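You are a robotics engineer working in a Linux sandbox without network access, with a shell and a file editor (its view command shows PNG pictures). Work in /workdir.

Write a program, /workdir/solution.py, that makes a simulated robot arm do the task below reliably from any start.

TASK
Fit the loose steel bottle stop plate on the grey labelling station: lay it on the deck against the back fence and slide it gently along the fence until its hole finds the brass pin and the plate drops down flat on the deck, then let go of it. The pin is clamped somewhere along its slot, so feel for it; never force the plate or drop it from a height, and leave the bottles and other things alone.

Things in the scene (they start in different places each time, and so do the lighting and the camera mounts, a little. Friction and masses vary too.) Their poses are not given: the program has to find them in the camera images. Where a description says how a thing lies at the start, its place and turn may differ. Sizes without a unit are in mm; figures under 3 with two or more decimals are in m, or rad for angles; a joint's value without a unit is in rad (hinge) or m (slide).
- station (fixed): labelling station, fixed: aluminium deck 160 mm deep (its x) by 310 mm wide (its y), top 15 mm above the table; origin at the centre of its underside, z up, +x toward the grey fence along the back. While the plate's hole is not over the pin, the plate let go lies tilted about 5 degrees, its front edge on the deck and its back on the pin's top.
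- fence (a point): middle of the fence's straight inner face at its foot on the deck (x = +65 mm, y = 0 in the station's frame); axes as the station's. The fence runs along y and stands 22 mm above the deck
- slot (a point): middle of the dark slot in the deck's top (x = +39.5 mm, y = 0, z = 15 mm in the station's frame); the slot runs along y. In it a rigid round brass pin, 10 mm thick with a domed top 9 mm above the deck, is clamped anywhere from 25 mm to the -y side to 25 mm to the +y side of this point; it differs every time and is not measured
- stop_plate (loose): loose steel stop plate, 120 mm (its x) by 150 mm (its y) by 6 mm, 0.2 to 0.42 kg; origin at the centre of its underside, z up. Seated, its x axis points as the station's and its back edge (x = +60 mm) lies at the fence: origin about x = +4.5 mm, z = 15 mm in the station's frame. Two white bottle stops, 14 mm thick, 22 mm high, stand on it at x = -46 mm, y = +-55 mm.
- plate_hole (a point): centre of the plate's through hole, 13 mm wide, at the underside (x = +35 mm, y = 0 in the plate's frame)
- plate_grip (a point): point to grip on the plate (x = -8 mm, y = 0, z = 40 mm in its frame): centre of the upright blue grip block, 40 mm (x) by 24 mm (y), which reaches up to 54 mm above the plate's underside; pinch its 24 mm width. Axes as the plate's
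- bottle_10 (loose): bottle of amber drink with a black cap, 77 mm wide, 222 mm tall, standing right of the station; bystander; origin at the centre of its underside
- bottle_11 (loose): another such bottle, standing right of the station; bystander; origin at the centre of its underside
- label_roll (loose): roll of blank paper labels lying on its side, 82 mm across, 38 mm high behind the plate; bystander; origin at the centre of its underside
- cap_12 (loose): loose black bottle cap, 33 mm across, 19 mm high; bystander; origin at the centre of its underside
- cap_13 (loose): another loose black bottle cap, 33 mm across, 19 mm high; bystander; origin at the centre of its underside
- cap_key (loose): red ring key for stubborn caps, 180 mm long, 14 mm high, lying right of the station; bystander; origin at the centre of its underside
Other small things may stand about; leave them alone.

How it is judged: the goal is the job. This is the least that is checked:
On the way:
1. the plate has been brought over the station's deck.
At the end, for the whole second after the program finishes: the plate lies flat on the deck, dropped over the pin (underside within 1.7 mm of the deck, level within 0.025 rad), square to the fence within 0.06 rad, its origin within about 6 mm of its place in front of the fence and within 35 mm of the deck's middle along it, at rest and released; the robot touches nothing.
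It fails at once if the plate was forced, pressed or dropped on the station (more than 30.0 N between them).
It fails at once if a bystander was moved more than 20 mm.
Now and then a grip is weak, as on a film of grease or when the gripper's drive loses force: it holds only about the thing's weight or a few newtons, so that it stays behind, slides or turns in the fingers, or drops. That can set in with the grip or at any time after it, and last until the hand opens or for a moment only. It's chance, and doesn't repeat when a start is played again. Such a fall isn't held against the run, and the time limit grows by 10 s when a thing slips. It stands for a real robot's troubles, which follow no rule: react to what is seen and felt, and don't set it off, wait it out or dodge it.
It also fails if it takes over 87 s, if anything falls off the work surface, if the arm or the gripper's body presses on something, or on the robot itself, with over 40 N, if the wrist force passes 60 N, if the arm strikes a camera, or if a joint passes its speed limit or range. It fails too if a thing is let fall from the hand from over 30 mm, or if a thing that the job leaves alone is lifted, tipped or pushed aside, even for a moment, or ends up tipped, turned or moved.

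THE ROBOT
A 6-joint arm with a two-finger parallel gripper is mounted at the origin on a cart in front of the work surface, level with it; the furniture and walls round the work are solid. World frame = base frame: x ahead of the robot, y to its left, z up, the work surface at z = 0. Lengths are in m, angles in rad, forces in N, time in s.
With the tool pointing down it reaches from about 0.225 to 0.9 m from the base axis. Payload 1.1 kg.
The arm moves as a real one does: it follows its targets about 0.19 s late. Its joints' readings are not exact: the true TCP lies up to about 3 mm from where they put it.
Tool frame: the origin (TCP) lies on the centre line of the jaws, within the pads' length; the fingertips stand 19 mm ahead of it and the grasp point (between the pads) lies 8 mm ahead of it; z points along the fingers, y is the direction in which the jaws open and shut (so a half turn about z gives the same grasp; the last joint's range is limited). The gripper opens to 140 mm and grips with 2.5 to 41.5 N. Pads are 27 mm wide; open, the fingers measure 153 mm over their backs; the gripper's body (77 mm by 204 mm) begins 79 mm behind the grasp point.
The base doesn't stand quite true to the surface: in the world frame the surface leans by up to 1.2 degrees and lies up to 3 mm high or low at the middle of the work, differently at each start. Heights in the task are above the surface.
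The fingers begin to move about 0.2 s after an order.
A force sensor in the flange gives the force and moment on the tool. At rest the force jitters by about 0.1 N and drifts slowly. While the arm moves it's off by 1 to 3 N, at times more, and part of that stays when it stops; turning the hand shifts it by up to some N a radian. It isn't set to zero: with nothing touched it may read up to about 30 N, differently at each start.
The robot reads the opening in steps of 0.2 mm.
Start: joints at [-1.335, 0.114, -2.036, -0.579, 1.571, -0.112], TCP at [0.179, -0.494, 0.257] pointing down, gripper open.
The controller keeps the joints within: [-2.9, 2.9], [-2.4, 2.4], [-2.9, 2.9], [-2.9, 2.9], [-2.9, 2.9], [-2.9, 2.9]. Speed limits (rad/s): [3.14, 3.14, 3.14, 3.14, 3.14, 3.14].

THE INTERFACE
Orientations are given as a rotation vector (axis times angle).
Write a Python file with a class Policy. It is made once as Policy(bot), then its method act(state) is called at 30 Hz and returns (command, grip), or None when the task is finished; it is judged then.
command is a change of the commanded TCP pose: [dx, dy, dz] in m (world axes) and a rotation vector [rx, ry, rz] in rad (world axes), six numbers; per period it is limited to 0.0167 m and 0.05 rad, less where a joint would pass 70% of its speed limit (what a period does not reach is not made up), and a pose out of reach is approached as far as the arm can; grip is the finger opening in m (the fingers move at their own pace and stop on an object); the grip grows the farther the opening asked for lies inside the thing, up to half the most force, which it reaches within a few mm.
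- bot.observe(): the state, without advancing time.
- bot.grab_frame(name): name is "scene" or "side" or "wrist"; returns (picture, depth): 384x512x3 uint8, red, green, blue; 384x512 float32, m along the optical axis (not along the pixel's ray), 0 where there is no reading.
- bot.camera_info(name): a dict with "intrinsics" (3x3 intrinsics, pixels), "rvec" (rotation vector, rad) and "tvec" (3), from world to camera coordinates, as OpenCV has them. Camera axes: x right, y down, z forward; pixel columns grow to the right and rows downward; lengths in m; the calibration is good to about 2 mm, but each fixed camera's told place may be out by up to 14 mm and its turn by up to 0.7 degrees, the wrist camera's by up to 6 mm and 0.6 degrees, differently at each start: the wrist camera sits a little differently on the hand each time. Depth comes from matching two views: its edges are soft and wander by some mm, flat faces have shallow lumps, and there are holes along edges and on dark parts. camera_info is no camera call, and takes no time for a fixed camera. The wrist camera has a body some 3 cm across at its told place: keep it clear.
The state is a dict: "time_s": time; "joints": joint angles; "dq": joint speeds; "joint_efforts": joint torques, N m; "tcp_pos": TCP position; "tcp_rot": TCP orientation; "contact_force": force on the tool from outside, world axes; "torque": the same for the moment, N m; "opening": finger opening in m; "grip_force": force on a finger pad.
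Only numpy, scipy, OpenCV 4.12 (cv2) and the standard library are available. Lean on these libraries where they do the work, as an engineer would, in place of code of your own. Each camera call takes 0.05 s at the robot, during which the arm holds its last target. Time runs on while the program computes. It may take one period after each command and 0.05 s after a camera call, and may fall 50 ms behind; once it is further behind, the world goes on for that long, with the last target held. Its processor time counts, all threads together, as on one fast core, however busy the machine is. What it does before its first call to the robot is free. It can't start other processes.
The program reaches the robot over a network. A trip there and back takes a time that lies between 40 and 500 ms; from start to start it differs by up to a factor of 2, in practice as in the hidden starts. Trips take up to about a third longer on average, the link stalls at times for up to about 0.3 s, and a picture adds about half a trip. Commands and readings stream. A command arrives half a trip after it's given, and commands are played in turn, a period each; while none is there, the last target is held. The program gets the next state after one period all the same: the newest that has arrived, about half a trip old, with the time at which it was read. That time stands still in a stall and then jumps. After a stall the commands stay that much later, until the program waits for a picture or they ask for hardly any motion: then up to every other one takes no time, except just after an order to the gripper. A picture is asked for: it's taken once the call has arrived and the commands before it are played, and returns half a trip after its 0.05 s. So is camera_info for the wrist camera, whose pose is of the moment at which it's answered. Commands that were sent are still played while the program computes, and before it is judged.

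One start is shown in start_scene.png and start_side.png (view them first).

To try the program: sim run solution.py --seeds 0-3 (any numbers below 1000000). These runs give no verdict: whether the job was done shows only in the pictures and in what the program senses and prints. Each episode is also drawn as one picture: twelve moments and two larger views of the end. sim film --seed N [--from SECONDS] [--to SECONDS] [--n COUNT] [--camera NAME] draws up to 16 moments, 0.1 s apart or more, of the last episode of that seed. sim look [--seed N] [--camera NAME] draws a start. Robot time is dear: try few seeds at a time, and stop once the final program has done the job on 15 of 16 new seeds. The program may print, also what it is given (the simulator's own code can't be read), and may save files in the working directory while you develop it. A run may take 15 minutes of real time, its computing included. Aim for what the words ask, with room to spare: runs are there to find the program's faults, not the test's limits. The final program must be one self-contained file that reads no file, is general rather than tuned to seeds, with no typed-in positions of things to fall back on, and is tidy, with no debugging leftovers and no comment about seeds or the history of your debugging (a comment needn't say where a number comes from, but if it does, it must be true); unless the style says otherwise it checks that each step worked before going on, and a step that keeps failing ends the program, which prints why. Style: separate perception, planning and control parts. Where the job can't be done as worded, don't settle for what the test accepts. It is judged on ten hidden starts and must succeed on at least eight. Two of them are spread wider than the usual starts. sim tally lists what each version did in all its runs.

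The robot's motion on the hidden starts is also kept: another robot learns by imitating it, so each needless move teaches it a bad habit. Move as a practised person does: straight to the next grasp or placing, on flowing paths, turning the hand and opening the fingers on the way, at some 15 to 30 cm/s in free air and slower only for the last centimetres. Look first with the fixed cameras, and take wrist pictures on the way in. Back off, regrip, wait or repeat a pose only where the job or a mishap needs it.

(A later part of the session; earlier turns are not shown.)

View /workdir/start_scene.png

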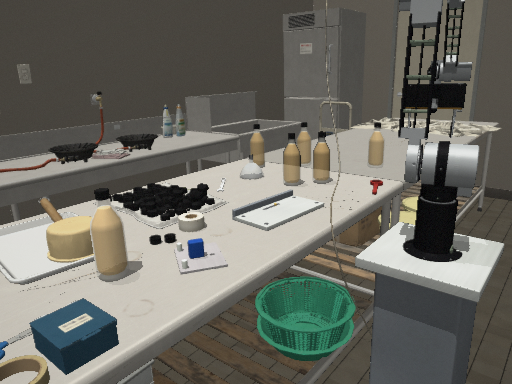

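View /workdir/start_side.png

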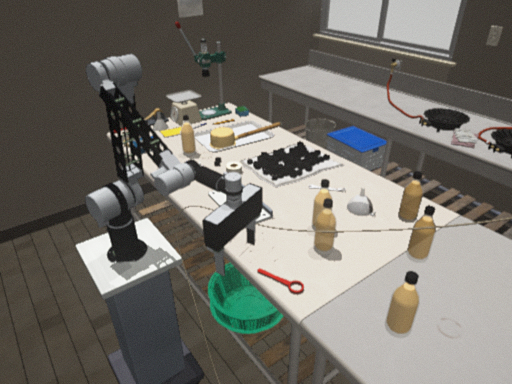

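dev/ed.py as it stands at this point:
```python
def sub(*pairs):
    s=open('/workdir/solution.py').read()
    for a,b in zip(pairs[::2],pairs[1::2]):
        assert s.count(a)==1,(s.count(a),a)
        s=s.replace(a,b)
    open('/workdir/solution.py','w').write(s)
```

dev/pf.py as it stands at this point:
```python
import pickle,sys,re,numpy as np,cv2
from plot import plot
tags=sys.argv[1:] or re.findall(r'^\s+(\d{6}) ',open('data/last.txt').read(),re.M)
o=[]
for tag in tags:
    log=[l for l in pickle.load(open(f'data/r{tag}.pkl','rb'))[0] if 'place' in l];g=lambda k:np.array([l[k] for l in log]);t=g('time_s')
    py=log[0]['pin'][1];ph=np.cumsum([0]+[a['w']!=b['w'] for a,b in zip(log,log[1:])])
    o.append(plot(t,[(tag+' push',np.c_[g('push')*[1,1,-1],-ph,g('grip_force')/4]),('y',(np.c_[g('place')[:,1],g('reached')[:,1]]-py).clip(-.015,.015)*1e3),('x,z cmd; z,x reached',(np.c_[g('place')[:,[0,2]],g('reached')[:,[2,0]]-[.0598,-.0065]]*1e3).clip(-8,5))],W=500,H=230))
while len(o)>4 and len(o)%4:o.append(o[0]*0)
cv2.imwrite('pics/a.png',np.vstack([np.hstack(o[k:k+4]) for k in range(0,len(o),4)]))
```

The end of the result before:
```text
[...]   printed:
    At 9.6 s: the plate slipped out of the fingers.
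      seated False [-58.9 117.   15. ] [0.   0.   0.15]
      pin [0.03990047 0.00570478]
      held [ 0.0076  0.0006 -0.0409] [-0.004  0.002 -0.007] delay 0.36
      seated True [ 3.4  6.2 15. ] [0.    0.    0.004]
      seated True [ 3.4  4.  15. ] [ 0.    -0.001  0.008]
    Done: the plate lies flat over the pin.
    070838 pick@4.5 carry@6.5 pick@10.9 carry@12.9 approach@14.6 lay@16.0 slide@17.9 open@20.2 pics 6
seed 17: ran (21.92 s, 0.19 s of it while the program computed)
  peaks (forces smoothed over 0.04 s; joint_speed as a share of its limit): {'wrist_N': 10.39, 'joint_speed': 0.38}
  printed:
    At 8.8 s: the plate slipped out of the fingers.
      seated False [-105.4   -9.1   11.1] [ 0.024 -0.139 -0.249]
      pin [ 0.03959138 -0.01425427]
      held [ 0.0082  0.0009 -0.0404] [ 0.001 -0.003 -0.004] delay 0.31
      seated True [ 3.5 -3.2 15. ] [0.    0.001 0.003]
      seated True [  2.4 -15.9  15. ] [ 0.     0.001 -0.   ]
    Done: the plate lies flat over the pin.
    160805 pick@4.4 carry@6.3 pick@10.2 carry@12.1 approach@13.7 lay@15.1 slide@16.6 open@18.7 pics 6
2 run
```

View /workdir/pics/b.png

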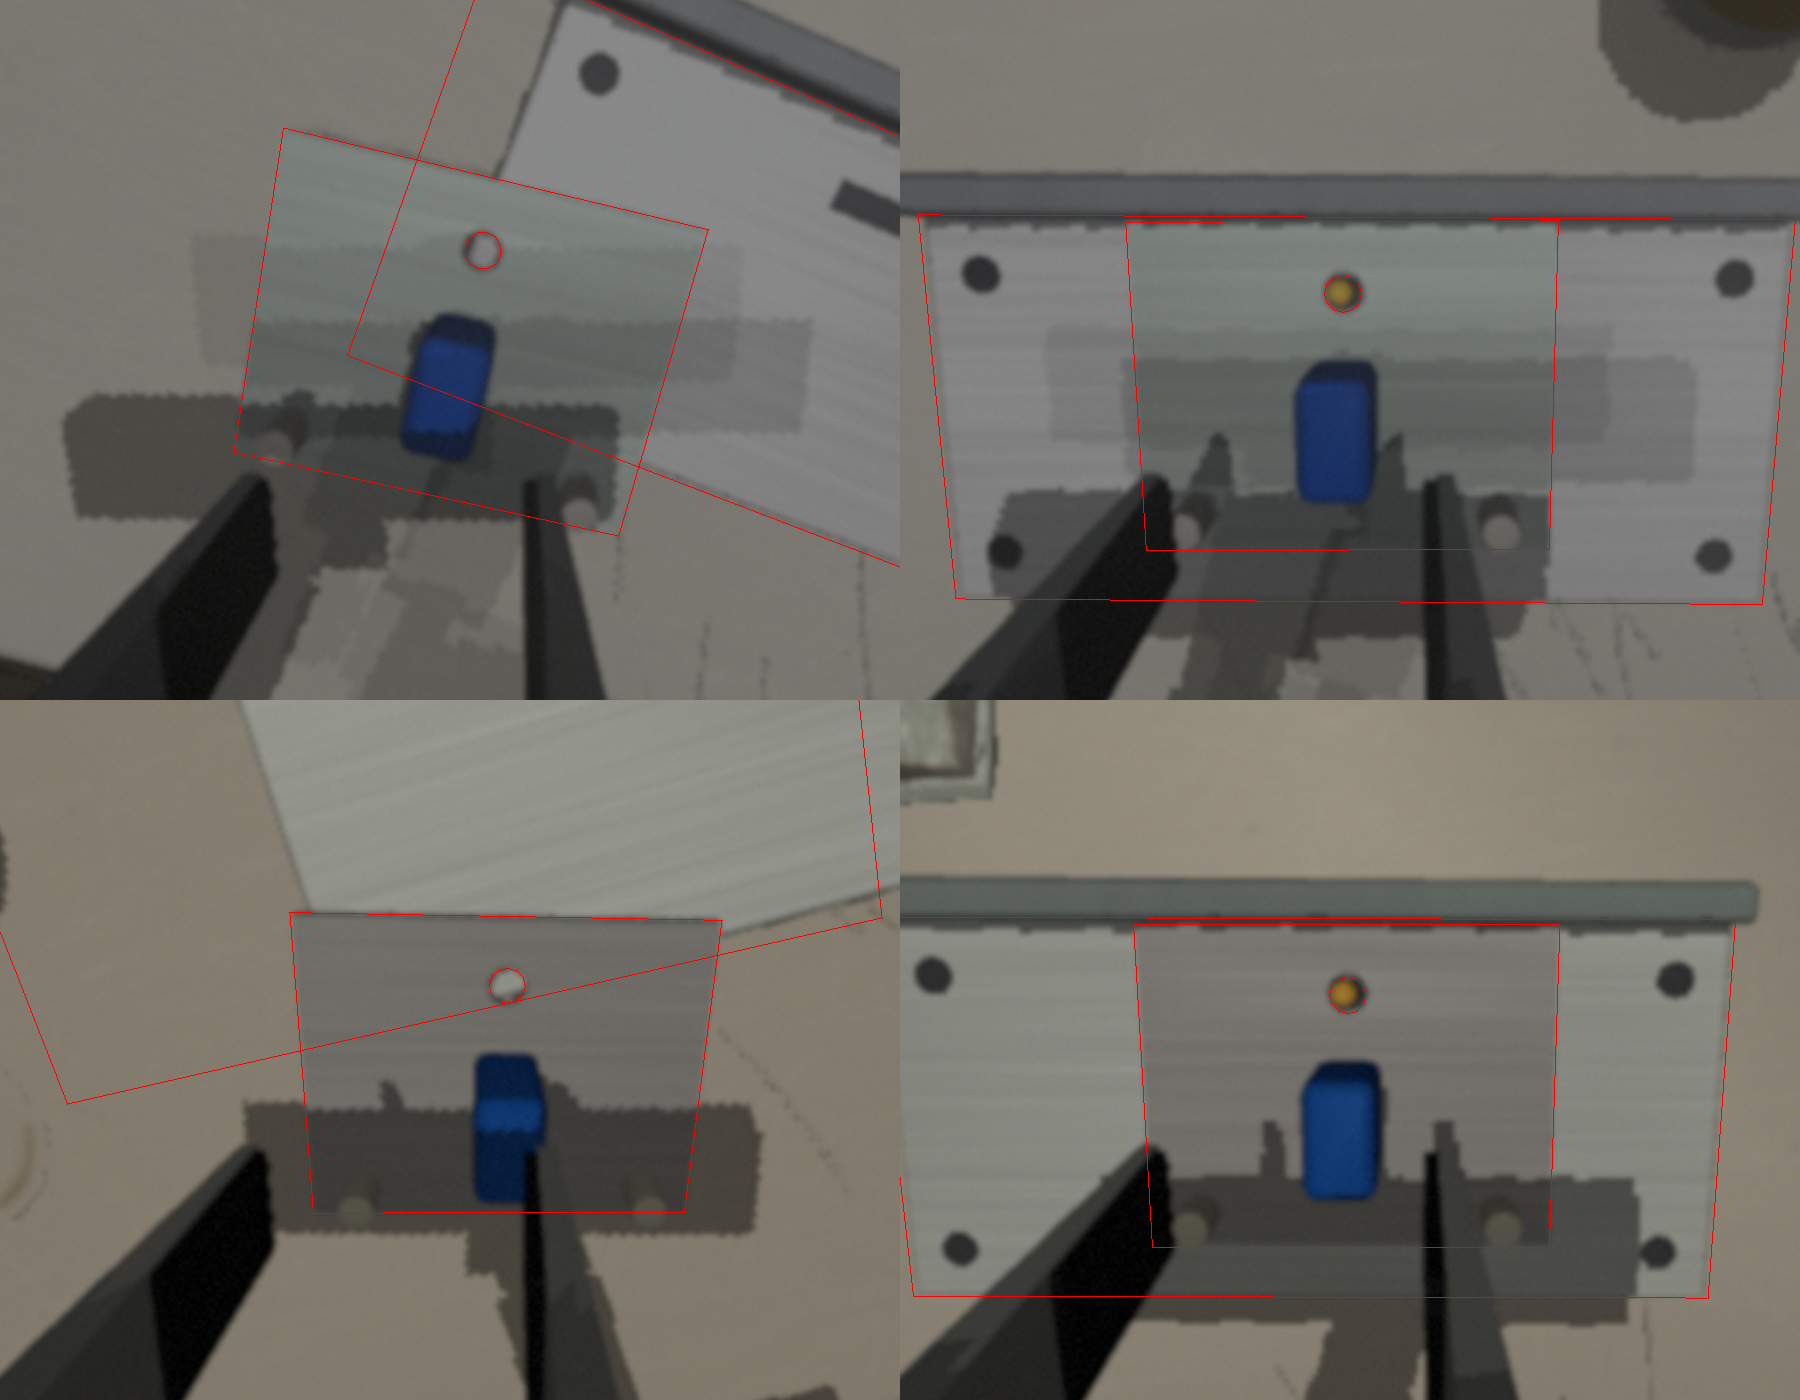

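```bash
cd /workdir; sed -n '/^# Planning/,$p' solution.py; python3 - <<'E'
import re
s=open('solution.py').read()
print([w for w in set(re.findall(r'\b[A-Z][A-Z_]{2,}\b',s))|set(re.findall(r'def (\w+)',s)) if len(re.findall(r'\b'+w+r'\b',s))==1], max(map(len,s.split('\n'))))
E
```

```text
# Planning
#
# The hand's frame is the tool's, flipped so that z points up. A waypoint is that frame as
# (x, y, z, yaw, pitch, roll), with the yaw unwrapped to follow the last joint.
# ======================================================================================

SPEED, CARRY_SPEED, TURN_RATE = 0.30, 0.24, 1.3
LAST_JOINT_RANGE = 2.88
HOVER_HEIGHT = 0.16  # The gripper's body clears the bottles at this height of the TCP.
CLEARANCE = 0.02
VIEWING_GAP = 0.06  # Held this far from the fence, the plate leaves the slot in view.
RUN_UP = 0.010  # The slide starts this far from the pin, so that plain steel rests on it.


def hand_of(state):
    return Pose(state["tcp_pos"], turn(state["tcp_rot"]) @ POINTING_DOWN)


def hand_at(waypoint):
    return Pose(waypoint[:3], Rotation.from_euler("ZYX", waypoint[3:]).as_matrix())


def stroke(change, speed, ramp=0.5):
    """Per-period steps that make a change of waypoint, easing in and out over `ramp` seconds."""
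    cruise = max(np.linalg.norm(change[:3]) / speed, np.linalg.norm(change[3:]) / TURN_RATE)
    profile = np.convolve(np.ones(int(cruise / DT) + 1), np.hanning(int(ramp / DT) + 2)[1:-1])
    return np.outer(profile / profile.sum(), change)


def blend(first, second, overlap):
    """Two strokes run together, the second starting `overlap` seconds before the first ends."""
    start = max(len(first) - int(overlap / DT), 0)
    steps = np.zeros((max(len(first), start + len(second)), 6))
    steps[:len(first)] += first
    steps[start:start + len(second)] += second
    return steps


def bowed(steps, bow):
    """A stroke whose path swings out by the level vector `bow` halfway."""
    progress = np.cumsum(np.linalg.norm(steps, axis=1) + 1e-12)
    swing = np.diff(np.sin(np.pi * progress / progress[-1]), prepend=0.0)
    return steps + np.outer(swing, [*bow, 0.0, 0.0, 0.0, 0.0])


def rise(height):
    return np.array([0.0, 0.0, height, 0.0, 0.0, 0.0])


def plate_on_pin(x, y, z):
    """The plate in the station's frame, moved by (x, y, z) from lying on deck and pin at the fence."""
    front_edge = (FENCE_X - 2 * PLATE_X * np.cos(TILT_ON_PIN) + x, y, DECK_TOP + z)
    return Pose(front_edge, turn([0.0, -TILT_ON_PIN, 0.0])) @ Pose((PLATE_X, 0.0, 0.0))


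def slide_span(pin, coming_from):
    """Where along the fence the slide starts and ends: past the pin if it was seen, else the whole slot."""
    middle, half = (0.0, PIN_RANGE + RUN_UP) if pin is None else (pin[1], RUN_UP)
    side = 1.0 if coming_from > middle else -1.0
    return middle + side * half, middle - side * (half + 0.006)


class Planner:
    """Chooses waypoints and the strokes between them."""

    def __init__(self, state):
        x, y, _ = state["tcp_pos"]
        self.side_offset = np.hypot(x, y) * np.sin(np.arctan2(y, x) - state["joints"][0])

    def base_angle(self, place):
        return np.arctan2(place[1], place[0]) - np.arcsin(self.side_offset / np.hypot(place[0], place[1]))

    def twist(self, hand):
        """The last joint's angle for a pose of the hand."""
        return wrap(self.base_angle(hand.p) - hand.yaw)

    def waypoint(self, hand):
        yaw = self.base_angle(hand.p) - np.clip(self.twist(hand), -LAST_JOINT_RANGE, LAST_JOINT_RANGE)
        return np.array([*hand.p, yaw, *Rotation.from_matrix(hand.R).as_euler("ZYX")[1:]])

    def grasp(self, plate):
        """The grasp's waypoint, and whether it is the wrong way round.

        Fitting takes the grasp with the camera over the hole. Where the last joint can't
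        reach that one, the opposite grasp serves to turn the plate first.
        """
        hand = plate @ Pose(GRIP)
        backwards = abs(self.twist(hand)) > LAST_JOINT_RANGE + 0.02
        return self.waypoint(hand @ Pose(R=turn(np.pi * backwards * UP))), backwards

    def hover(self, plate):
        x, y, _, yaw, _, _ = self.grasp(plate)[0]
        return np.array([x, y, HOVER_HEIGHT, yaw, 0.0, 0.0])

    def turned_spot(self, plate, clutter):
        """The nearest free place for the plate, turned so that the fitting grasp is within range."""
        near = clutter[np.linalg.norm(clutter[:, :2] - plate.p[:2], axis=1) < 0.2]
        shifts = np.arange(-0.06, 0.061, 0.015)
        options = []
        for shift in ((x, y, 0.0) for x in shifts for y in shifts):
            for twist in (LAST_JOINT_RANGE - 0.15, 0.15 - LAST_JOINT_RANGE):
                angle = wrap(self.twist(plate @ Pose(shift)) - twist)
                spot = plate @ Pose(shift, turn(angle * UP))
                crowding = np.clip(0.02 - outside_plate(spot.inv() @ near), 0, None).sum()
                options.append((crowding + np.linalg.norm(shift) + 0.1 * abs(angle), spot))
        return min(options, key=lambda option: option[0])[1]

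    @staticmethod
    def travel(start, goal):
        """Move the empty hand, climbing first if it is low and bowing the path round the base."""
        climb = rise(max(goal[2] - start[2], 0.0))
        steps = stroke(goal - start - climb, SPEED, 0.6)
        middle = (start[:2] + goal[:2]) / 2
        least_radius = min(0.36, np.linalg.norm(start[:2]), np.linalg.norm(goal[:2]))
        steps = bowed(steps, unit(middle) * max(least_radius - np.linalg.norm(middle), 0.0))
        return blend(stroke(climb, SPEED), steps, 0.4) if climb[2] > 0.005 else steps

    @staticmethod
    def descend(start, goal):
        """Line the hand up while it is still high, and come straight down."""
        down = rise(goal[2] - start[2])
        aside = stroke(goal - start - down, SPEED, 0.4)
        return blend(aside, stroke(down, 0.2), 0.5)

    @staticmethod
    def route(start, goal, held, clutter):
        """The swing that takes the held plate over the least clutter: (bow, top of what it crosses)."""
        straight = stroke(goal - start, CARRY_SPEED)
        sideways = np.array([start[1] - goal[1], goal[0] - start[0]])
        clutter = clutter[np.linalg.norm(clutter[:, :2] - (start + goal)[:2] / 2, axis=1)
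                          < np.linalg.norm(sideways) / 2 + 0.13]
        options = []
        for share in (0.0, 0.07, -0.07, 0.14, -0.14):
            swept = np.zeros(len(clutter), bool)
            for waypoint in (start + np.cumsum(bowed(straight, share * sideways), axis=0))[::4]:
                swept |= outside_plate((hand_at(waypoint) @ held).inv() @ clutter) < 0.012
            heights = np.sort(clutter[swept, 2])
            top = max(heights[-4], 0.0) if len(heights) >= 4 else 0.0  # A few stray points don't count.
            options.append((len(heights) + 200 * abs(share), share * sideways, top))
        return min(options, key=lambda option: option[0])[1:]

    @staticmethod
    def carry(start, goal, height, bow):
        """Lift straight up, and round off into the swing to the goal at `height` of the TCP."""
        height = max(height, start[2], goal[2])
        up, down = rise(height - start[2]), rise(goal[2] - height)
        swing = bowed(stroke(goal - start - up - down, CARRY_SPEED, 0.6), bow)
        steps = blend(stroke(up, 0.2), swing, 0.35)
        return blend(steps, stroke(down, 0.15), 0.45) if down[2] < 0 else steps


# ======================================================================================
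# Control: generators that yield one command a period
# ======================================================================================

OPEN, LOOSE, SHUT = 0.056, 0.0248, 0.010
ARM_LAG = 0.19
FENCE_FORCE, BEARING_FORCE, STOP_FORCE, BUMP_FORCE, JAM_FORCE = 1.5, 2.0, 3.0, 7.0, 22.0
# How far a guarded move may run on before a touch is felt. The arm is stiff downwards, soft sideways.
DECK_OVERRUN, SLIDE_OVERRUN = 0.0005, 0.0025


class Mishap(Exception):
    """A step didn't work; the task may try again."""


class Arm:
    """Keeps the commanded waypoint and the latest readings."""

    def __init__(self, state, waypoint):
        self.state, self.target, self.grip = state, waypoint, state["opening"]
        self.delay = ARM_LAG  # From a command to the reading that shows it; the network trip is added.
        self.forces = deque([state["contact_force"]], maxlen=3)
        self.unloaded = state["contact_force"]

    def sense(self, state):
        if state["time_s"] > self.time + 4 * DT:
            self.forces.clear()
        self.state = state
        self.forces.append(state["contact_force"])

    @property
    def hand(self):
        return hand_of(self.state)

    @property
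    def force(self):
        """The force on the hand since the last tare."""
        return np.mean(self.forces, axis=0) - self.unloaded

    @property
    def time(self):
        return self.state["time_s"]

    @property
    def has_block(self):
        return abs(self.state["opening"] - 2 * BLOCK_Y) < 0.004

    def creep(self, overrun):
        """The step per period of a move that may run on by `overrun` before a touch is felt."""
        return overrun / self.delay * DT

    def tare(self):
        self.unloaded = np.mean(self.forces, axis=0)

    def command(self, waypoint):
        rotation = Rotation.from_matrix(hand_at(waypoint).R @ hand_at(self.target).R.T).as_rotvec()
        change = np.concatenate([waypoint[:3] - self.target[:3], rotation])
        self.target = waypoint
        return change, self.grip

    def hold(self, seconds, until=lambda: False):
        for _ in range(round(seconds / DT)):
            if until():
                return True
            yield self.command(self.target)
        return until()

    def follow(self, steps, alarm=lambda: False):
        """Play a stroke; on an alarm, brake and return False."""
        for step in steps:
            if alarm():
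                for share in (0.75, 0.5, 0.25):
                    yield self.command(self.target + share * step)
                return False
            yield self.command(self.target + step)
        return True

    def feel_down(self, distance):
        """Lower the hand slowly until something bears the load, by `distance` at most."""
        step = self.creep(1.5 * DECK_OVERRUN)
        for _ in range(int(distance / step)):
            if self.force[2] > 0.75 * BEARING_FORCE or not self.has_block:
                return
            yield self.command(self.target - rise(step))

    def close(self):
        self.grip = SHUT
        return (yield from self.hold(1.0 + self.delay, lambda: self.has_block and self.state["grip_force"] > 12))

    def loosen(self):
        """Keep the pads round the block without squeezing, so that the plate is free to sink."""
        self.grip = LOOSE
        return (yield from self.hold(1.0 + self.delay, lambda: self.state["grip_force"] < 2.0))

    def open(self):
        self.grip = OPEN
        return (yield from self.hold(1.0 + self.delay, lambda: self.state["opening"] > 2 * BLOCK_Y + 0.005))


class Fitting:
    """Guarded moves of the plate on the station.

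    `place` is the plate's commanded place in the station's axes; x and z count from where
    it should touch the fence and rest on deck and pin.
    """

    STAND_OFF = np.array([-0.0008, 0.0, 0.0012])

    def __init__(self, arm, planner, station, held):
        self.arm, self.planner, self.station, self.held = arm, planner, station, held
        self.sag = planner.waypoint(arm.hand) - arm.target
        self.place = self.STAND_OFF.copy()

    def waypoint(self):
        return self.planner.waypoint(self.station @ plate_on_pin(*self.place) @ self.held.inv()) - self.sag

    @property
    def push(self):
        """The hand's force on the station, in the station's axes."""
        return -self.arm.force @ self.station.R

    def step(self, change):
        if np.linalg.norm(self.push) > JAM_FORCE:
            raise Mishap("the plate jammed on the station")
        self.place += change
        return self.arm.command(self.waypoint())

    def approach(self, along):
        """Bring the plate to just short of fence, deck and pin."""
        self.place[1] = along
        last = np.array([*self.station.R @ [0.004, 0.0, -0.005], 0.0, 0.0, 0.0])
        steps = blend(stroke(self.waypoint() - last - self.arm.target, 0.15), stroke(last, 0.02, 0.3), 0.35)
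        clear = yield from self.arm.follow(
            steps, lambda: not self.arm.has_block or np.linalg.norm(self.push) > BUMP_FORCE)
        if not clear:
            raise Mishap("the plate slipped or touched early on the way down")

    def lay(self):
        """Creep down until the deck bears the plate, leaning lightly on the fence meanwhile."""
        while -self.push[2] < BEARING_FORCE:
            if not self.arm.has_block or self.place[2] < -0.005:
                raise Mishap("the plate gave way in the fingers before the deck was felt")
            yield self.step(np.array([self.push[0] < FENCE_FORCE, 0.0, -1.0]) * self.arm.creep(DECK_OVERRUN))

    def slide(self, end, stop_force):
        """Guide the plate along the fence until something stops it; False if nothing does."""
        direction = np.sign(end - self.place[1])
        while (end - self.place[1]) * direction > 0:
            if self.push[1] * direction > stop_force:
                return True
            # The hand drifts towards the fence, so that the pad's drag keeps the plate against it.
            lean = 0.2 if self.place[0] < 0.005 else 0.0
            yield self.step(np.array([lean, direction, 0.0]) * self.arm.creep(SLIDE_OVERRUN))
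        return False

    def relax(self):
        """Unload the pin by taking back the travel that went into flexing the arm."""
        change = np.array([0.0, -np.sign(self.push[1]) * (SLIDE_OVERRUN + 0.003), 0.0])
        for _ in range(4):
            yield self.step(change / 4)


# ======================================================================================
# Task
# ======================================================================================

ATTEMPTS = 5
LAST_START = 70.0  # No fresh attempt is begun after this time.


class Policy:
    def __init__(self, bot):
        state = bot.observe()
        self.cameras = Cameras(bot)
        self.planner = Planner(state)
        self.arm = Arm(state, self.planner.waypoint(hand_of(state)))
        self.table = self.station = self.plate = None
        self.held = None  # The plate's pose in the hand, while the hand bears it.
        self.clutter = np.empty((0, 3))
        self.commands = self.run()

    def act(self, state):
        self.arm.sense(state)
        return next(self.commands, None)

    def run(self):
        for _ in range(ATTEMPTS):
            try:
                yield from self.attempt()
                print("Done: the plate lies flat over the pin.")
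                return
            except Mishap as mishap:
                print(f"At {self.arm.time:.1f} s: {mishap}.")
                yield from self.put_down()
            if self.arm.time > LAST_START:
                break
        yield from self.withdraw()
        print("Giving up: the plate could not be fitted, for the reasons above.")

    def attempt(self):
        if self.station is None:
            yield from self.survey()
        else:
            view = yield from self.look_at_plate()
            if self.seen_seated(view):
                return
        if self.planner.grasp(self.plate)[1]:
            yield from self.turn_plate()
        yield from self.pick()
        yield from self.bring()
        yield from self.fit()
        if not (yield from self.arm.open()):
            raise Mishap("the fingers didn't open")
        yield from self.withdraw()
        if not self.seen_seated(self.picture()):
            raise Mishap("the plate doesn't lie flat after its release")

    def picture(self):
        view, state = self.cameras.wrist()
        self.arm.sense(state)
        return view

    def still_picture(self, settle, joint_speed):
        """A wrist picture, taken again if the arm moved too fast for the camera's pose to be known."""
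        yield from self.arm.hold(settle)
        for _ in range(3):
            view = self.picture()
            if np.abs(self.arm.state["dq"]).max() < joint_speed:
                break
        return view

    def spot(self, *names):
        """The plate's rough pose from the first of the fixed cameras that shows it."""
        for name in names:
            view = self.cameras.fixed(name)
            plate = spot_plate(view, find_table(view))
            if plate is not None:
                return plate
        raise Mishap("no fixed camera shows the plate")

    def survey(self):
        """Find everything from afar, go to the plate, and correct the far view by the near one."""
        far_view = self.cameras.fixed("scene")
        self.arm.delay = ARM_LAG + np.clip(self.cameras.learn_mount(), 0.1, 0.5)
        far_table = find_table(far_view)
        spotted, station = spot_plate(far_view, far_table), spot_station(far_view, far_table)
        if station is None:
            raise Mishap("the scene camera doesn't show the station")
        self.plate = rough = spotted or self.spot("side")
        view = yield from self.look_at_plate()

        error = (self.plate.p - spotted.p) * [1, 1, 0] if spotted else np.zeros(3)
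        self.table = find_table(view)
        foot = self.table @ ((self.table.inv() @ (station.p + error)) * [1, 1, 0])
        self.station = Pose(foot, axes(self.table.R[:, 2], station.yaw))
        far_clutter = find_clutter(far_view, far_table, rough)
        away = in_reach(far_clutter) & (np.linalg.norm((far_clutter - rough.p)[:, :2], axis=1) > 0.15)
        self.clutter = np.vstack([far_clutter[away] + error, find_clutter(view, self.table, self.plate)])

    def look_at_plate(self):
        """Hover over the plate, lined up for the grasp, and measure its pose."""
        self.arm.grip = OPEN
        for _ in range(3):
            hover = self.planner.hover(self.plate)
            if np.abs(hover - self.arm.target).max() > 0.01:
                yield from self.arm.follow(self.planner.travel(self.arm.target, hover))
            view = yield from self.still_picture(settle=0.17, joint_speed=0.07)
            plate = measure_plate(view)
            self.plate = plate or self.spot("scene", "side")
            off = self.planner.hover(self.plate) - self.arm.target
            if plate is not None and np.linalg.norm(off[:2]) < 0.06 and abs(off[3]) < 0.6:
                return view
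        raise Mishap("the wrist camera doesn't show the plate")

    def seen_seated(self, view):
        plate = measure_plate(view)
        if plate is None:
            return False
        self.plate = plate
        return is_seated(plate, measure_station(view, self.station, plate) or self.station)

    def pick(self):
        grasp, _ = self.planner.grasp(self.plate)
        self.arm.tare()
        clear = yield from self.arm.follow(self.planner.descend(self.arm.target, grasp),
                                           lambda: self.arm.force[2] > BUMP_FORCE)
        if not clear:
            raise Mishap("the fingers met something above the grip block")
        for _ in range(2):
            if (yield from self.arm.close()):
                self.held = hand_at(grasp).inv() @ self.plate
                return
            yield from self.arm.open()
        raise Mishap("the fingers got no firm grip on the block")

    def carry(self, plate, clutter):
        """Carry the held plate over the clutter to a pose."""
        start, goal = self.arm.target, self.planner.waypoint(plate @ self.held.inv())
        bow, top = self.planner.route(start, goal, self.held, clutter)
        lift = max(top - (self.table.inv() @ self.plate.p)[2], 0.0) + CLEARANCE
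        steps = self.planner.carry(start, goal, start[2] + lift, bow)
        if not (yield from self.arm.follow(steps, lambda: not self.track_plate())):
            raise Mishap("the plate slipped out of the fingers")

    def track_plate(self):
        """Whether the plate is still held; if it is, note where."""
        if self.arm.has_block:
            self.plate = self.arm.hand @ self.held
        return self.arm.has_block

    def turn_plate(self):
        """Turn the plate a little on the table, so that it can be taken the right way round."""
        spot = self.planner.turned_spot(self.plate, self.clutter)
        yield from self.pick()
        yield from self.carry(spot.shifted(0.0015 * UP), self.clutter)
        yield from self.put_down()
        self.plate = spot
        yield from self.look_at_plate()
        if self.planner.grasp(self.plate)[1]:
            raise Mishap("the plate still lies the wrong way round")

    def bring(self):
        """Carry the plate to in front of the fence, higher than any part of the station."""
        on_station = over_deck(self.station.inv() @ self.clutter, margin=0.015)
        lift = FENCE_TOP - DECK_TOP + 0.007
        along = np.clip((self.station.inv() @ self.plate.p)[1], -PIN_RANGE, PIN_RANGE)
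        yield from self.carry(self.station @ plate_on_pin(-VIEWING_GAP, along, lift), self.clutter[~on_station])

    def fit(self):
        view = yield from self.still_picture(settle=0.23, joint_speed=0.03)
        hand = self.arm.hand
        self.arm.tare()
        plate = measure_plate(view)
        if plate is None or np.linalg.norm(hand.inv() @ (plate @ GRIP)) > 0.035:
            raise Mishap("the plate isn't seen in the fingers")
        self.plate, self.held = plate, hand.inv() @ plate
        station = measure_station(view, self.station, plate)
        if station is None:
            raise Mishap("the wrist camera doesn't show deck and fence")
        self.station = station
        start, end = slide_span(find_pin(view, station), (station.inv() @ plate.p)[1])
        fitting = Fitting(self.arm, self.planner, station, self.held)
        yield from fitting.approach(start)
        yield from fitting.lay()
        self.track_plate()
        self.held = None
        if not (yield from self.arm.loosen()):
            raise Mishap("the plate is wedged between the fingers")
        for stop_force in (STOP_FORCE, 2 * STOP_FORCE):
            stopped = yield from fitting.slide(end, stop_force)
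            if stopped:
                yield from fitting.relax()
            if self.seen_seated(self.picture()):
                return
            if not stopped:
                break
        raise Mishap("the plate didn't drop over the pin")

    def put_down(self):
        """Empty the hand, lowering the plate by feel first if it is still held."""
        if self.held is not None and self.arm.has_block:
            plate = hand_at(self.arm.target) @ self.held
            corners = self.station.inv() @ plate @ SLAB
            if over_deck(corners).any():
                gap = corners[:, 2].min() - DECK_TOP
            else:
                gap = (self.table.inv() @ plate @ SLAB)[:, 2].min()
            if gap > 0.01:
                yield from self.arm.follow(stroke(rise(0.01 - gap), 0.03), lambda: self.arm.force[2] > 4.0)
            yield from self.arm.feel_down(min(gap, 0.01) + 0.008)
        self.held = None
        if self.arm.state["opening"] < 2 * BLOCK_Y - 0.004:  # Empty fingers open on the way.
            self.arm.grip = OPEN
        else:
            yield from self.arm.open()

    def withdraw(self):
        """Draw the open fingers straight up off the block."""
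        yield from self.arm.follow(stroke(rise(max(HOVER_HEIGHT - self.arm.target[2], 0.0)), CARRY_SPEED))
['act', 'CC_STAT_AREA', 'MORPH_CLOSE', 'MORPH_OPEN', 'DIST_HUBER', '__matmul__'] 113
```

```bash
cd /workdir/dev; grep -c is_empty ../solution.py; python3 - <<'E'
from ed import sub
sub('''        self.unloaded = state["contact_force"]

    def sense(self, state):
''','''        self.unloaded = state["contact_force"]
        self.stale_periods = 0

    def sense(self, state):
        self.stale_periods = self.stale_periods + 1 if state["time_s"] == self.time else 0
''',
'''    def creep(self, overrun):''','''    @property
    def is_empty(self):
        return self.state["opening"] < 2 * BLOCK_Y - 0.004

    def creep(self, overrun):''',
"BEARING_FORCE or not self.has_block:","BEARING_FORCE or self.is_empty:",
"if self.held is not None and self.arm.has_block:","if self.held is not None and not self.arm.is_empty:",
'''if self.arm.state["opening"] < 2 * BLOCK_Y - 0.004:  # Empty''','if self.arm.is_empty:  # Empty',
'''    def step(self, change):
''','''    def step(self, change):
        """One period of a guarded move."""
''',
'''    def approach(self, along):''','''    def creep(self, direction, overrun):
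        """A step that waits for a touch; it stands still while the link is stalled."""
        return self.step(np.array(direction) * self.arm.creep(overrun) * (self.arm.stale_periods < 2))

    def approach(self, along):''',
"self.step(np.array([self.push[0] < FENCE_FORCE, 0.0, -1.0]) * self.arm.creep(DECK_OVERRUN))","self.creep([self.push[0] < FENCE_FORCE, 0.0, -1.0], DECK_OVERRUN)",
"self.step(np.array([lean, direction, 0.0]) * self.arm.creep(SLIDE_OVERRUN))","self.creep([lean, direction, 0.0], SLIDE_OVERRUN)",
'''    def fit(self):
''','''    def fit(self):
        """Measure plate and station together, lay the plate at the fence and slide it onto the pin."""
''')
E
cd ..; sim run solution.py --seeds 100-107 | tee data/f1.txt
cat > dev/ends.py <<'E'
import re,sys,cv2,numpy as np
f=re.findall(r'picture: (\S+)',open(sys.argv[1]).read());I=[cv2.imread(x)[-450:-60,60:540] for x in f]
cv2.imwrite('pics/a.png',np.vstack([np.hstack(I[k:k+4]) for k in(0,4)]))
E
python3 dev/ends.py data/f1.txt
```

View /workdir/pics/a.png

```text
0
seed 100: ran (17.09 s, 0.11 s of it while the program computed)
  peaks (forces smoothed over 0.04 s; joint_speed as a share of its limit): {'wrist_N': 10.2, 'joint_speed': 0.39}
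  printed:
    Done: the plate lies flat over the pin.
seed 101: ran (17.95 s, 0.12 s of it while the program computed)
  peaks (forces smoothed over 0.04 s; joint_speed as a share of its limit): {'wrist_N': 10.36, 'joint_speed': 0.29}
  printed:
    Done: the plate lies flat over the pin.
seed 102: ran (16.99 s, 0.12 s of it while the program computed)
  peaks (forces smoothed over 0.04 s; joint_speed as a share of its limit): {'wrist_N': 11.26, 'joint_speed': 0.26}
  printed:
    Done: the plate lies flat over the pin.
seed 103: ran (17.86 s, 0.12 s of it while the program computed)
  peaks (forces smoothed over 0.04 s; joint_speed as a share of its limit): {'wrist_N': 11.0, 'joint_speed': 0.27}
  printed:
    Done: the plate lies flat over the pin.
seed 104: ran (17.9 s, 0.18 s of it while the program computed)
  peaks (forces smoothed over 0.04 s; joint_speed as a share of its limit): {'wrist_N': 9.9, 'joint_speed': 0.3}
  printed:
    Done: the plate lies flat over the pin.
seed 105: ran (18.61 s, 0.12 s of it while the program computed)
  peaks (forces smoothed over 0.04 s; joint_speed as a share of its limit): {'wrist_N': 9.25, 'joint_speed': 0.27}
  printed:
    Done: the plate lies flat over the pin.
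seed 106: ran (19.32 s, 0.17 s of it while the program computed)
  peaks (forces smoothed over 0.04 s; joint_speed as a share of its limit): {'wrist_N': 9.86, 'joint_speed': 0.31}
  printed:
    Done: the plate lies flat over the pin.
seed 107: ran (19.21 s, 0.2 s of it while the program computed)
  peaks (forces smoothed over 0.04 s; joint_speed as a share of its limit): {'wrist_N': 10.63, 'joint_speed': 0.36}
  printed:
    Done: the plate lies flat over the pin.
seed 100 drawn, picture: /workdir/pics/film_36_100.png
seed 101 drawn, picture: /workdir/pics/film_36_101.png
seed 102 drawn, picture: /workdir/pics/film_36_102.png
seed 103 drawn, picture: /workdir/pics/film_36_103.png
seed 104 drawn, picture: /workdir/pics/film_36_104.png
seed 105 drawn, picture: /workdir/pics/film_36_105.png
seed 106 drawn, picture: /workdir/pics/film_36_106.png
seed 107 drawn, picture: /workdir/pics/film_36_107.png
8 run
```

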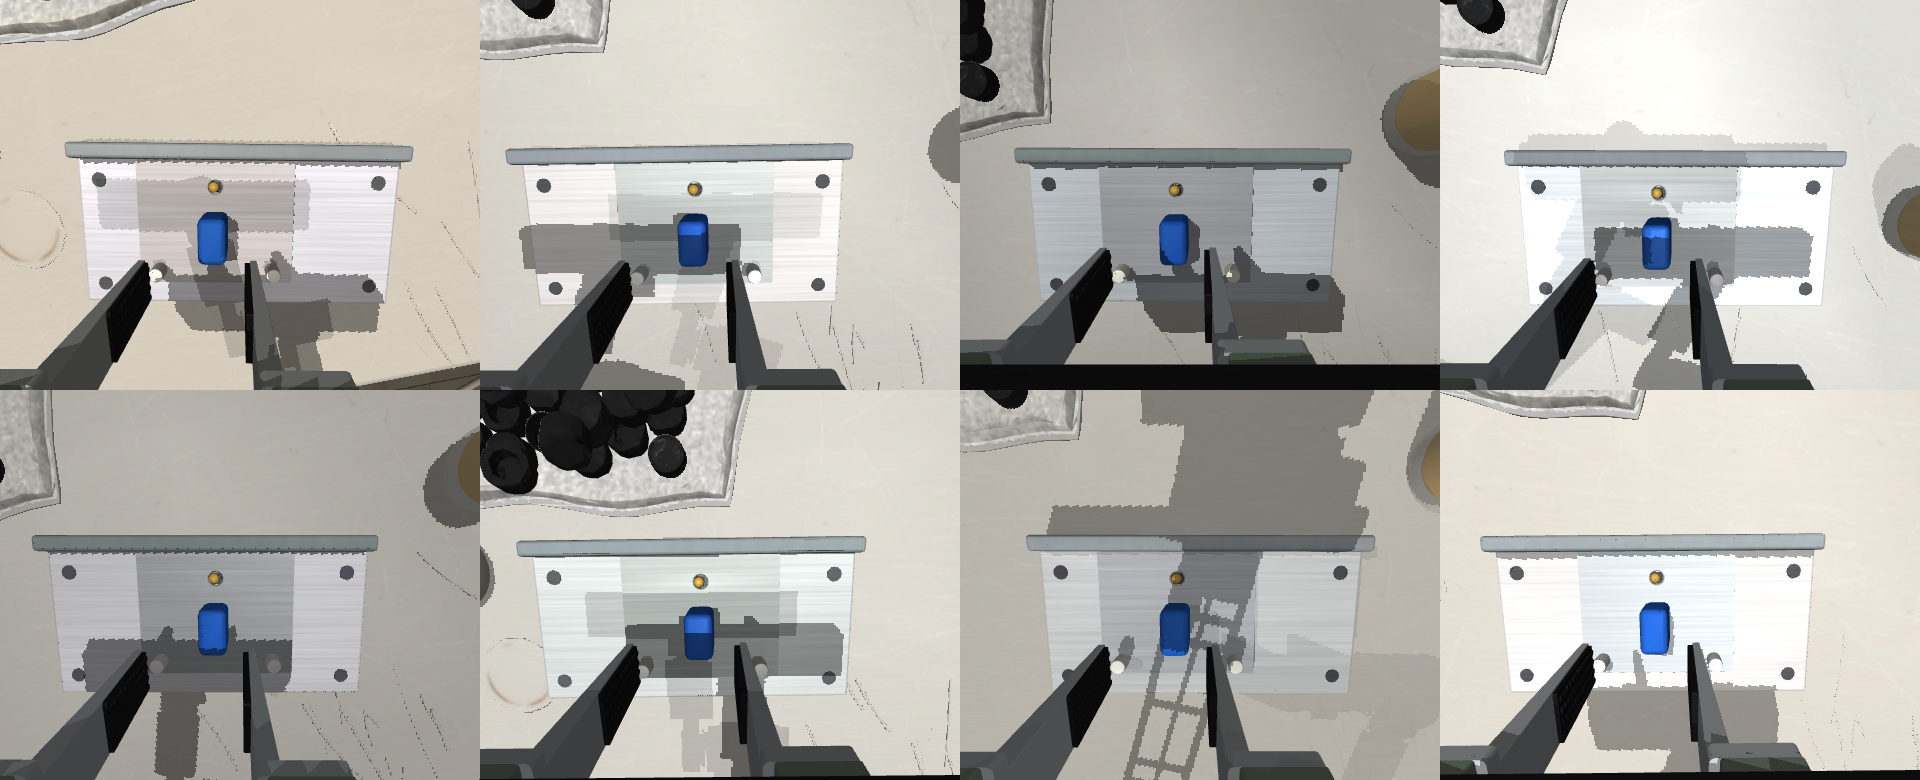

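```bash
cd /workdir; sim run solution.py --seeds 108-115 | tee data/f2.txt | grep -v drawn; python3 dev/ends.py data/f2.txt; sim tally
```

View /workdir/pics/a.png

```text
seed 108: ran (17.41 s, 0.12 s of it while the program computed)
  peaks (forces smoothed over 0.04 s; joint_speed as a share of its limit): {'wrist_N': 12.12, 'joint_speed': 0.57}
  printed:
    Done: the plate lies flat over the pin.
seed 109: ran (27.52 s, 0.12 s of it while the program computed)
  peaks (forces smoothed over 0.04 s; joint_speed as a share of its limit): {'wrist_N': 8.54, 'joint_speed': 0.41}
  printed:
    Done: the plate lies flat over the pin.
seed 110: ran (18.99 s, 0.12 s of it while the program computed)
  peaks (forces smoothed over 0.04 s; joint_speed as a share of its limit): {'wrist_N': 12.18, 'joint_speed': 0.28}
  printed:
    Done: the plate lies flat over the pin.
seed 111: ran (28.94 s, 0.17 s of it while the program computed)
  peaks (forces smoothed over 0.04 s; joint_speed as a share of its limit): {'wrist_N': 10.37, 'joint_speed': 0.41}
  printed:
    Done: the plate lies flat over the pin.
seed 112: ran (18.62 s, 0.13 s of it while the program computed)
  peaks (forces smoothed over 0.04 s; joint_speed as a share of its limit): {'wrist_N': 11.31, 'joint_speed': 0.36}
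  printed:
    Done: the plate lies flat over the pin.
seed 113: ran (18.52 s, 0.23 s of it while the program computed)
  peaks (forces smoothed over 0.04 s; joint_speed as a share of its limit): {'wrist_N': 9.39, 'joint_speed': 0.27}
  printed:
    Done: the plate lies flat over the pin.
seed 114: ran (18.41 s, 0.15 s of it while the program computed)
  peaks (forces smoothed over 0.04 s; joint_speed as a share of its limit): {'wrist_N': 11.36, 'joint_speed': 0.48}
  printed:
    Done: the plate lies flat over the pin.
seed 115: ran (18.01 s, 0.12 s of it while the program computed)
  peaks (forces smoothed over 0.04 s; joint_speed as a share of its limit): {'wrist_N': 12.21, 'joint_speed': 0.26}
  printed:
    Done: the plate lies flat over the pin.
8 run
version 1, dev/probe.py: 6 runs, on seeds 0-5; peak wrist force 0 N, highest fall 0 mm, largest shift of a thing to be left alone 0 mm
version 2, dev/probe2.py: 3 runs, on seeds 3-5; peak wrist force 16 N, highest fall 0 mm, largest shift of a thing to be left alone 0 mm
version 3, dev/logged.py: 4 runs, on seeds 0-3; peak wrist force 14 N, highest fall 1 mm, largest shift of a thing to be left alone 0 mm
version 4, dev/logged.py: 4 runs, on seeds 0-3; peak wrist force 37 N, highest fall 0 mm, largest shift of a thing to be left alone 0 mm
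version 5, dev/logged.py: 2 runs, on seeds 2-3; peak wrist force 12 N, highest fall 0 mm, largest shift of a thing to be left alone 0 mm
version 6, dev/logged.py: 6 runs, on seeds 10-15; peak wrist force 14 N, highest fall 0 mm, largest shift of a thing to be left alone 0 mm
version 7, dev/logged.py: 1 runs, on seeds 13; peak wrist force 9 N, highest fall 0 mm, largest shift of a thing to be left alone 0 mm
version 8, dev/logged.py: 2 runs, on seeds 16-17; peak wrist force 11 N, highest fall 50 mm, largest shift of a thing to be left alone 0 mm
version 9, solution.py as it stands: 16 runs, on seeds 100-115; peak wrist force 12 N, highest fall 0 mm, largest shift of a thing to be left alone 0 mm
```

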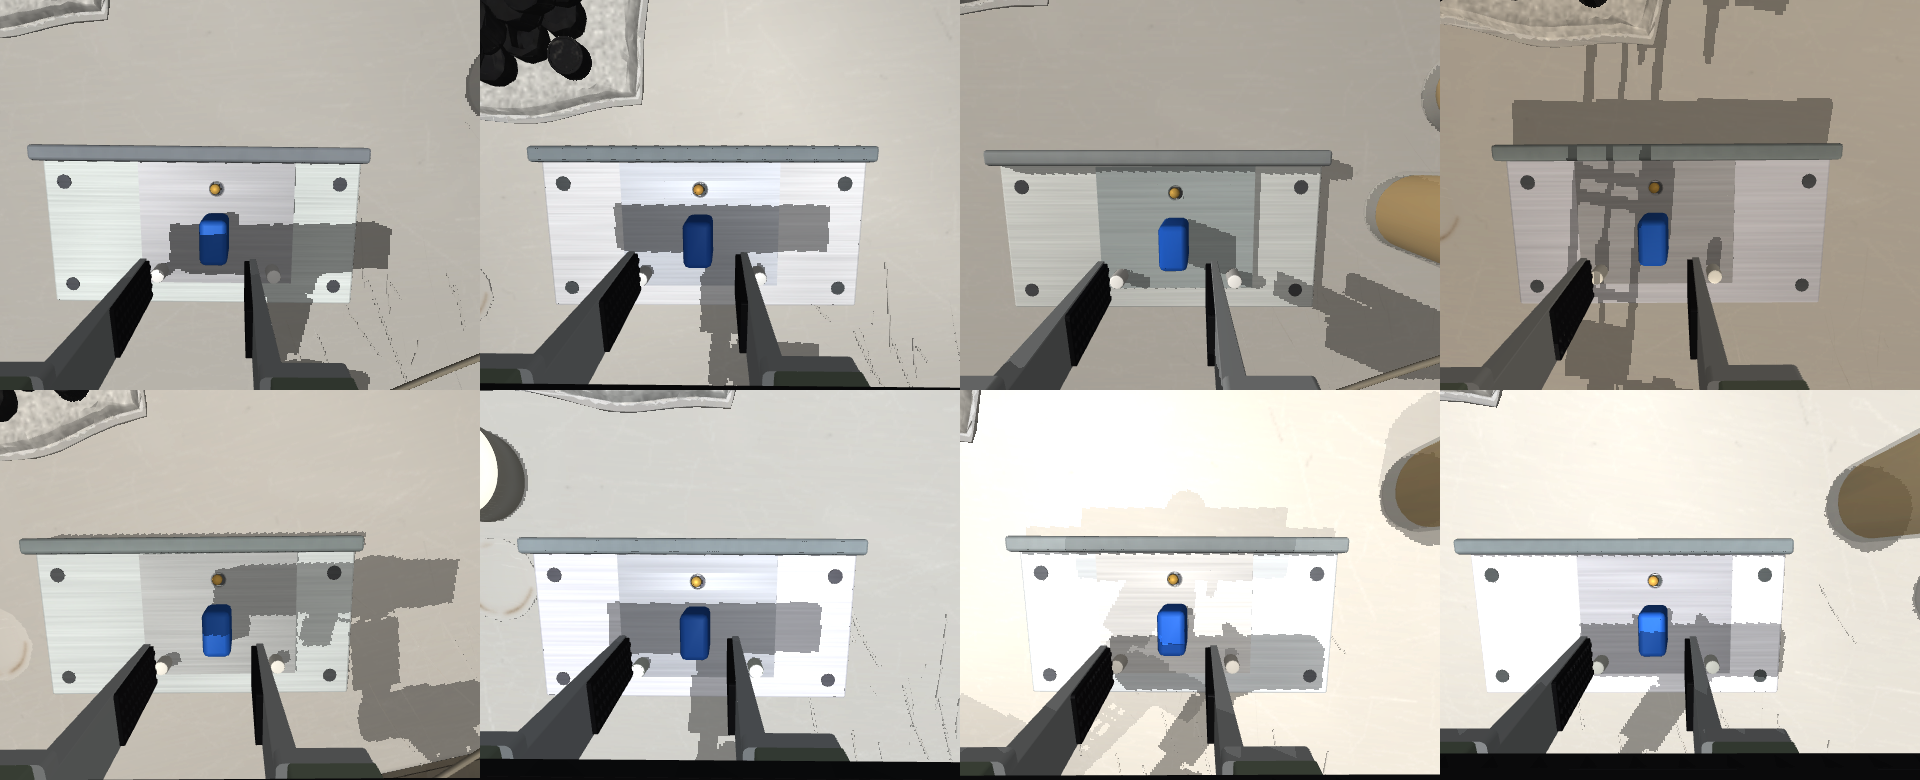

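```bash
cd /workdir; python3 - <<'E'
import re,cv2,numpy as np
f=[x for x in re.findall(r'picture: (\S+)',open('data/f2.txt').read()) if x[-7:-4] in('109','111')]
cv2.imwrite('pics/a.png',cv2.resize(np.vstack([cv2.imread(x)[:450] for x in f]),None,fx=1.5,fy=1.5))
E
```

View /workdir/pics/a.png

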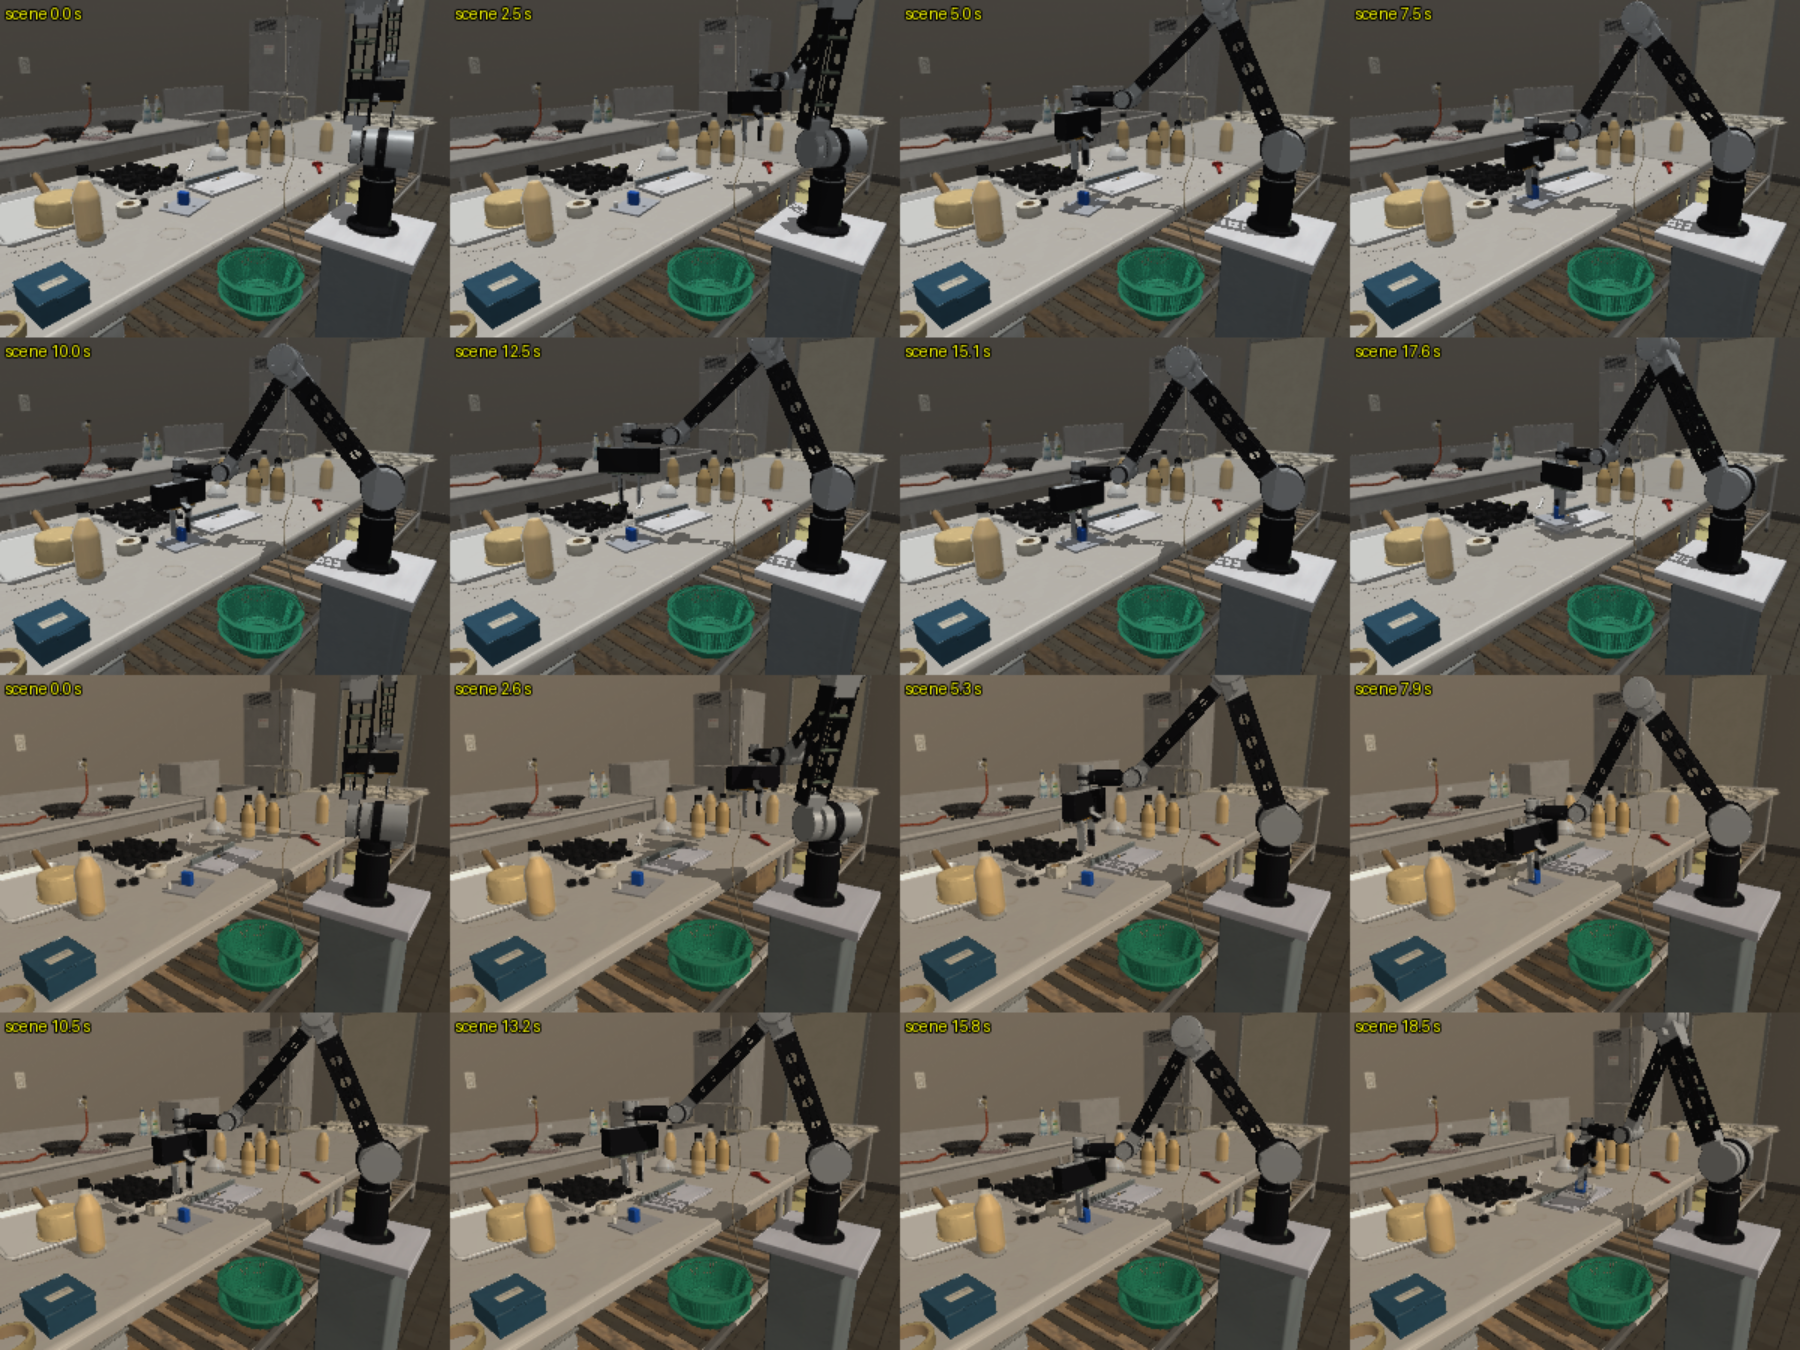

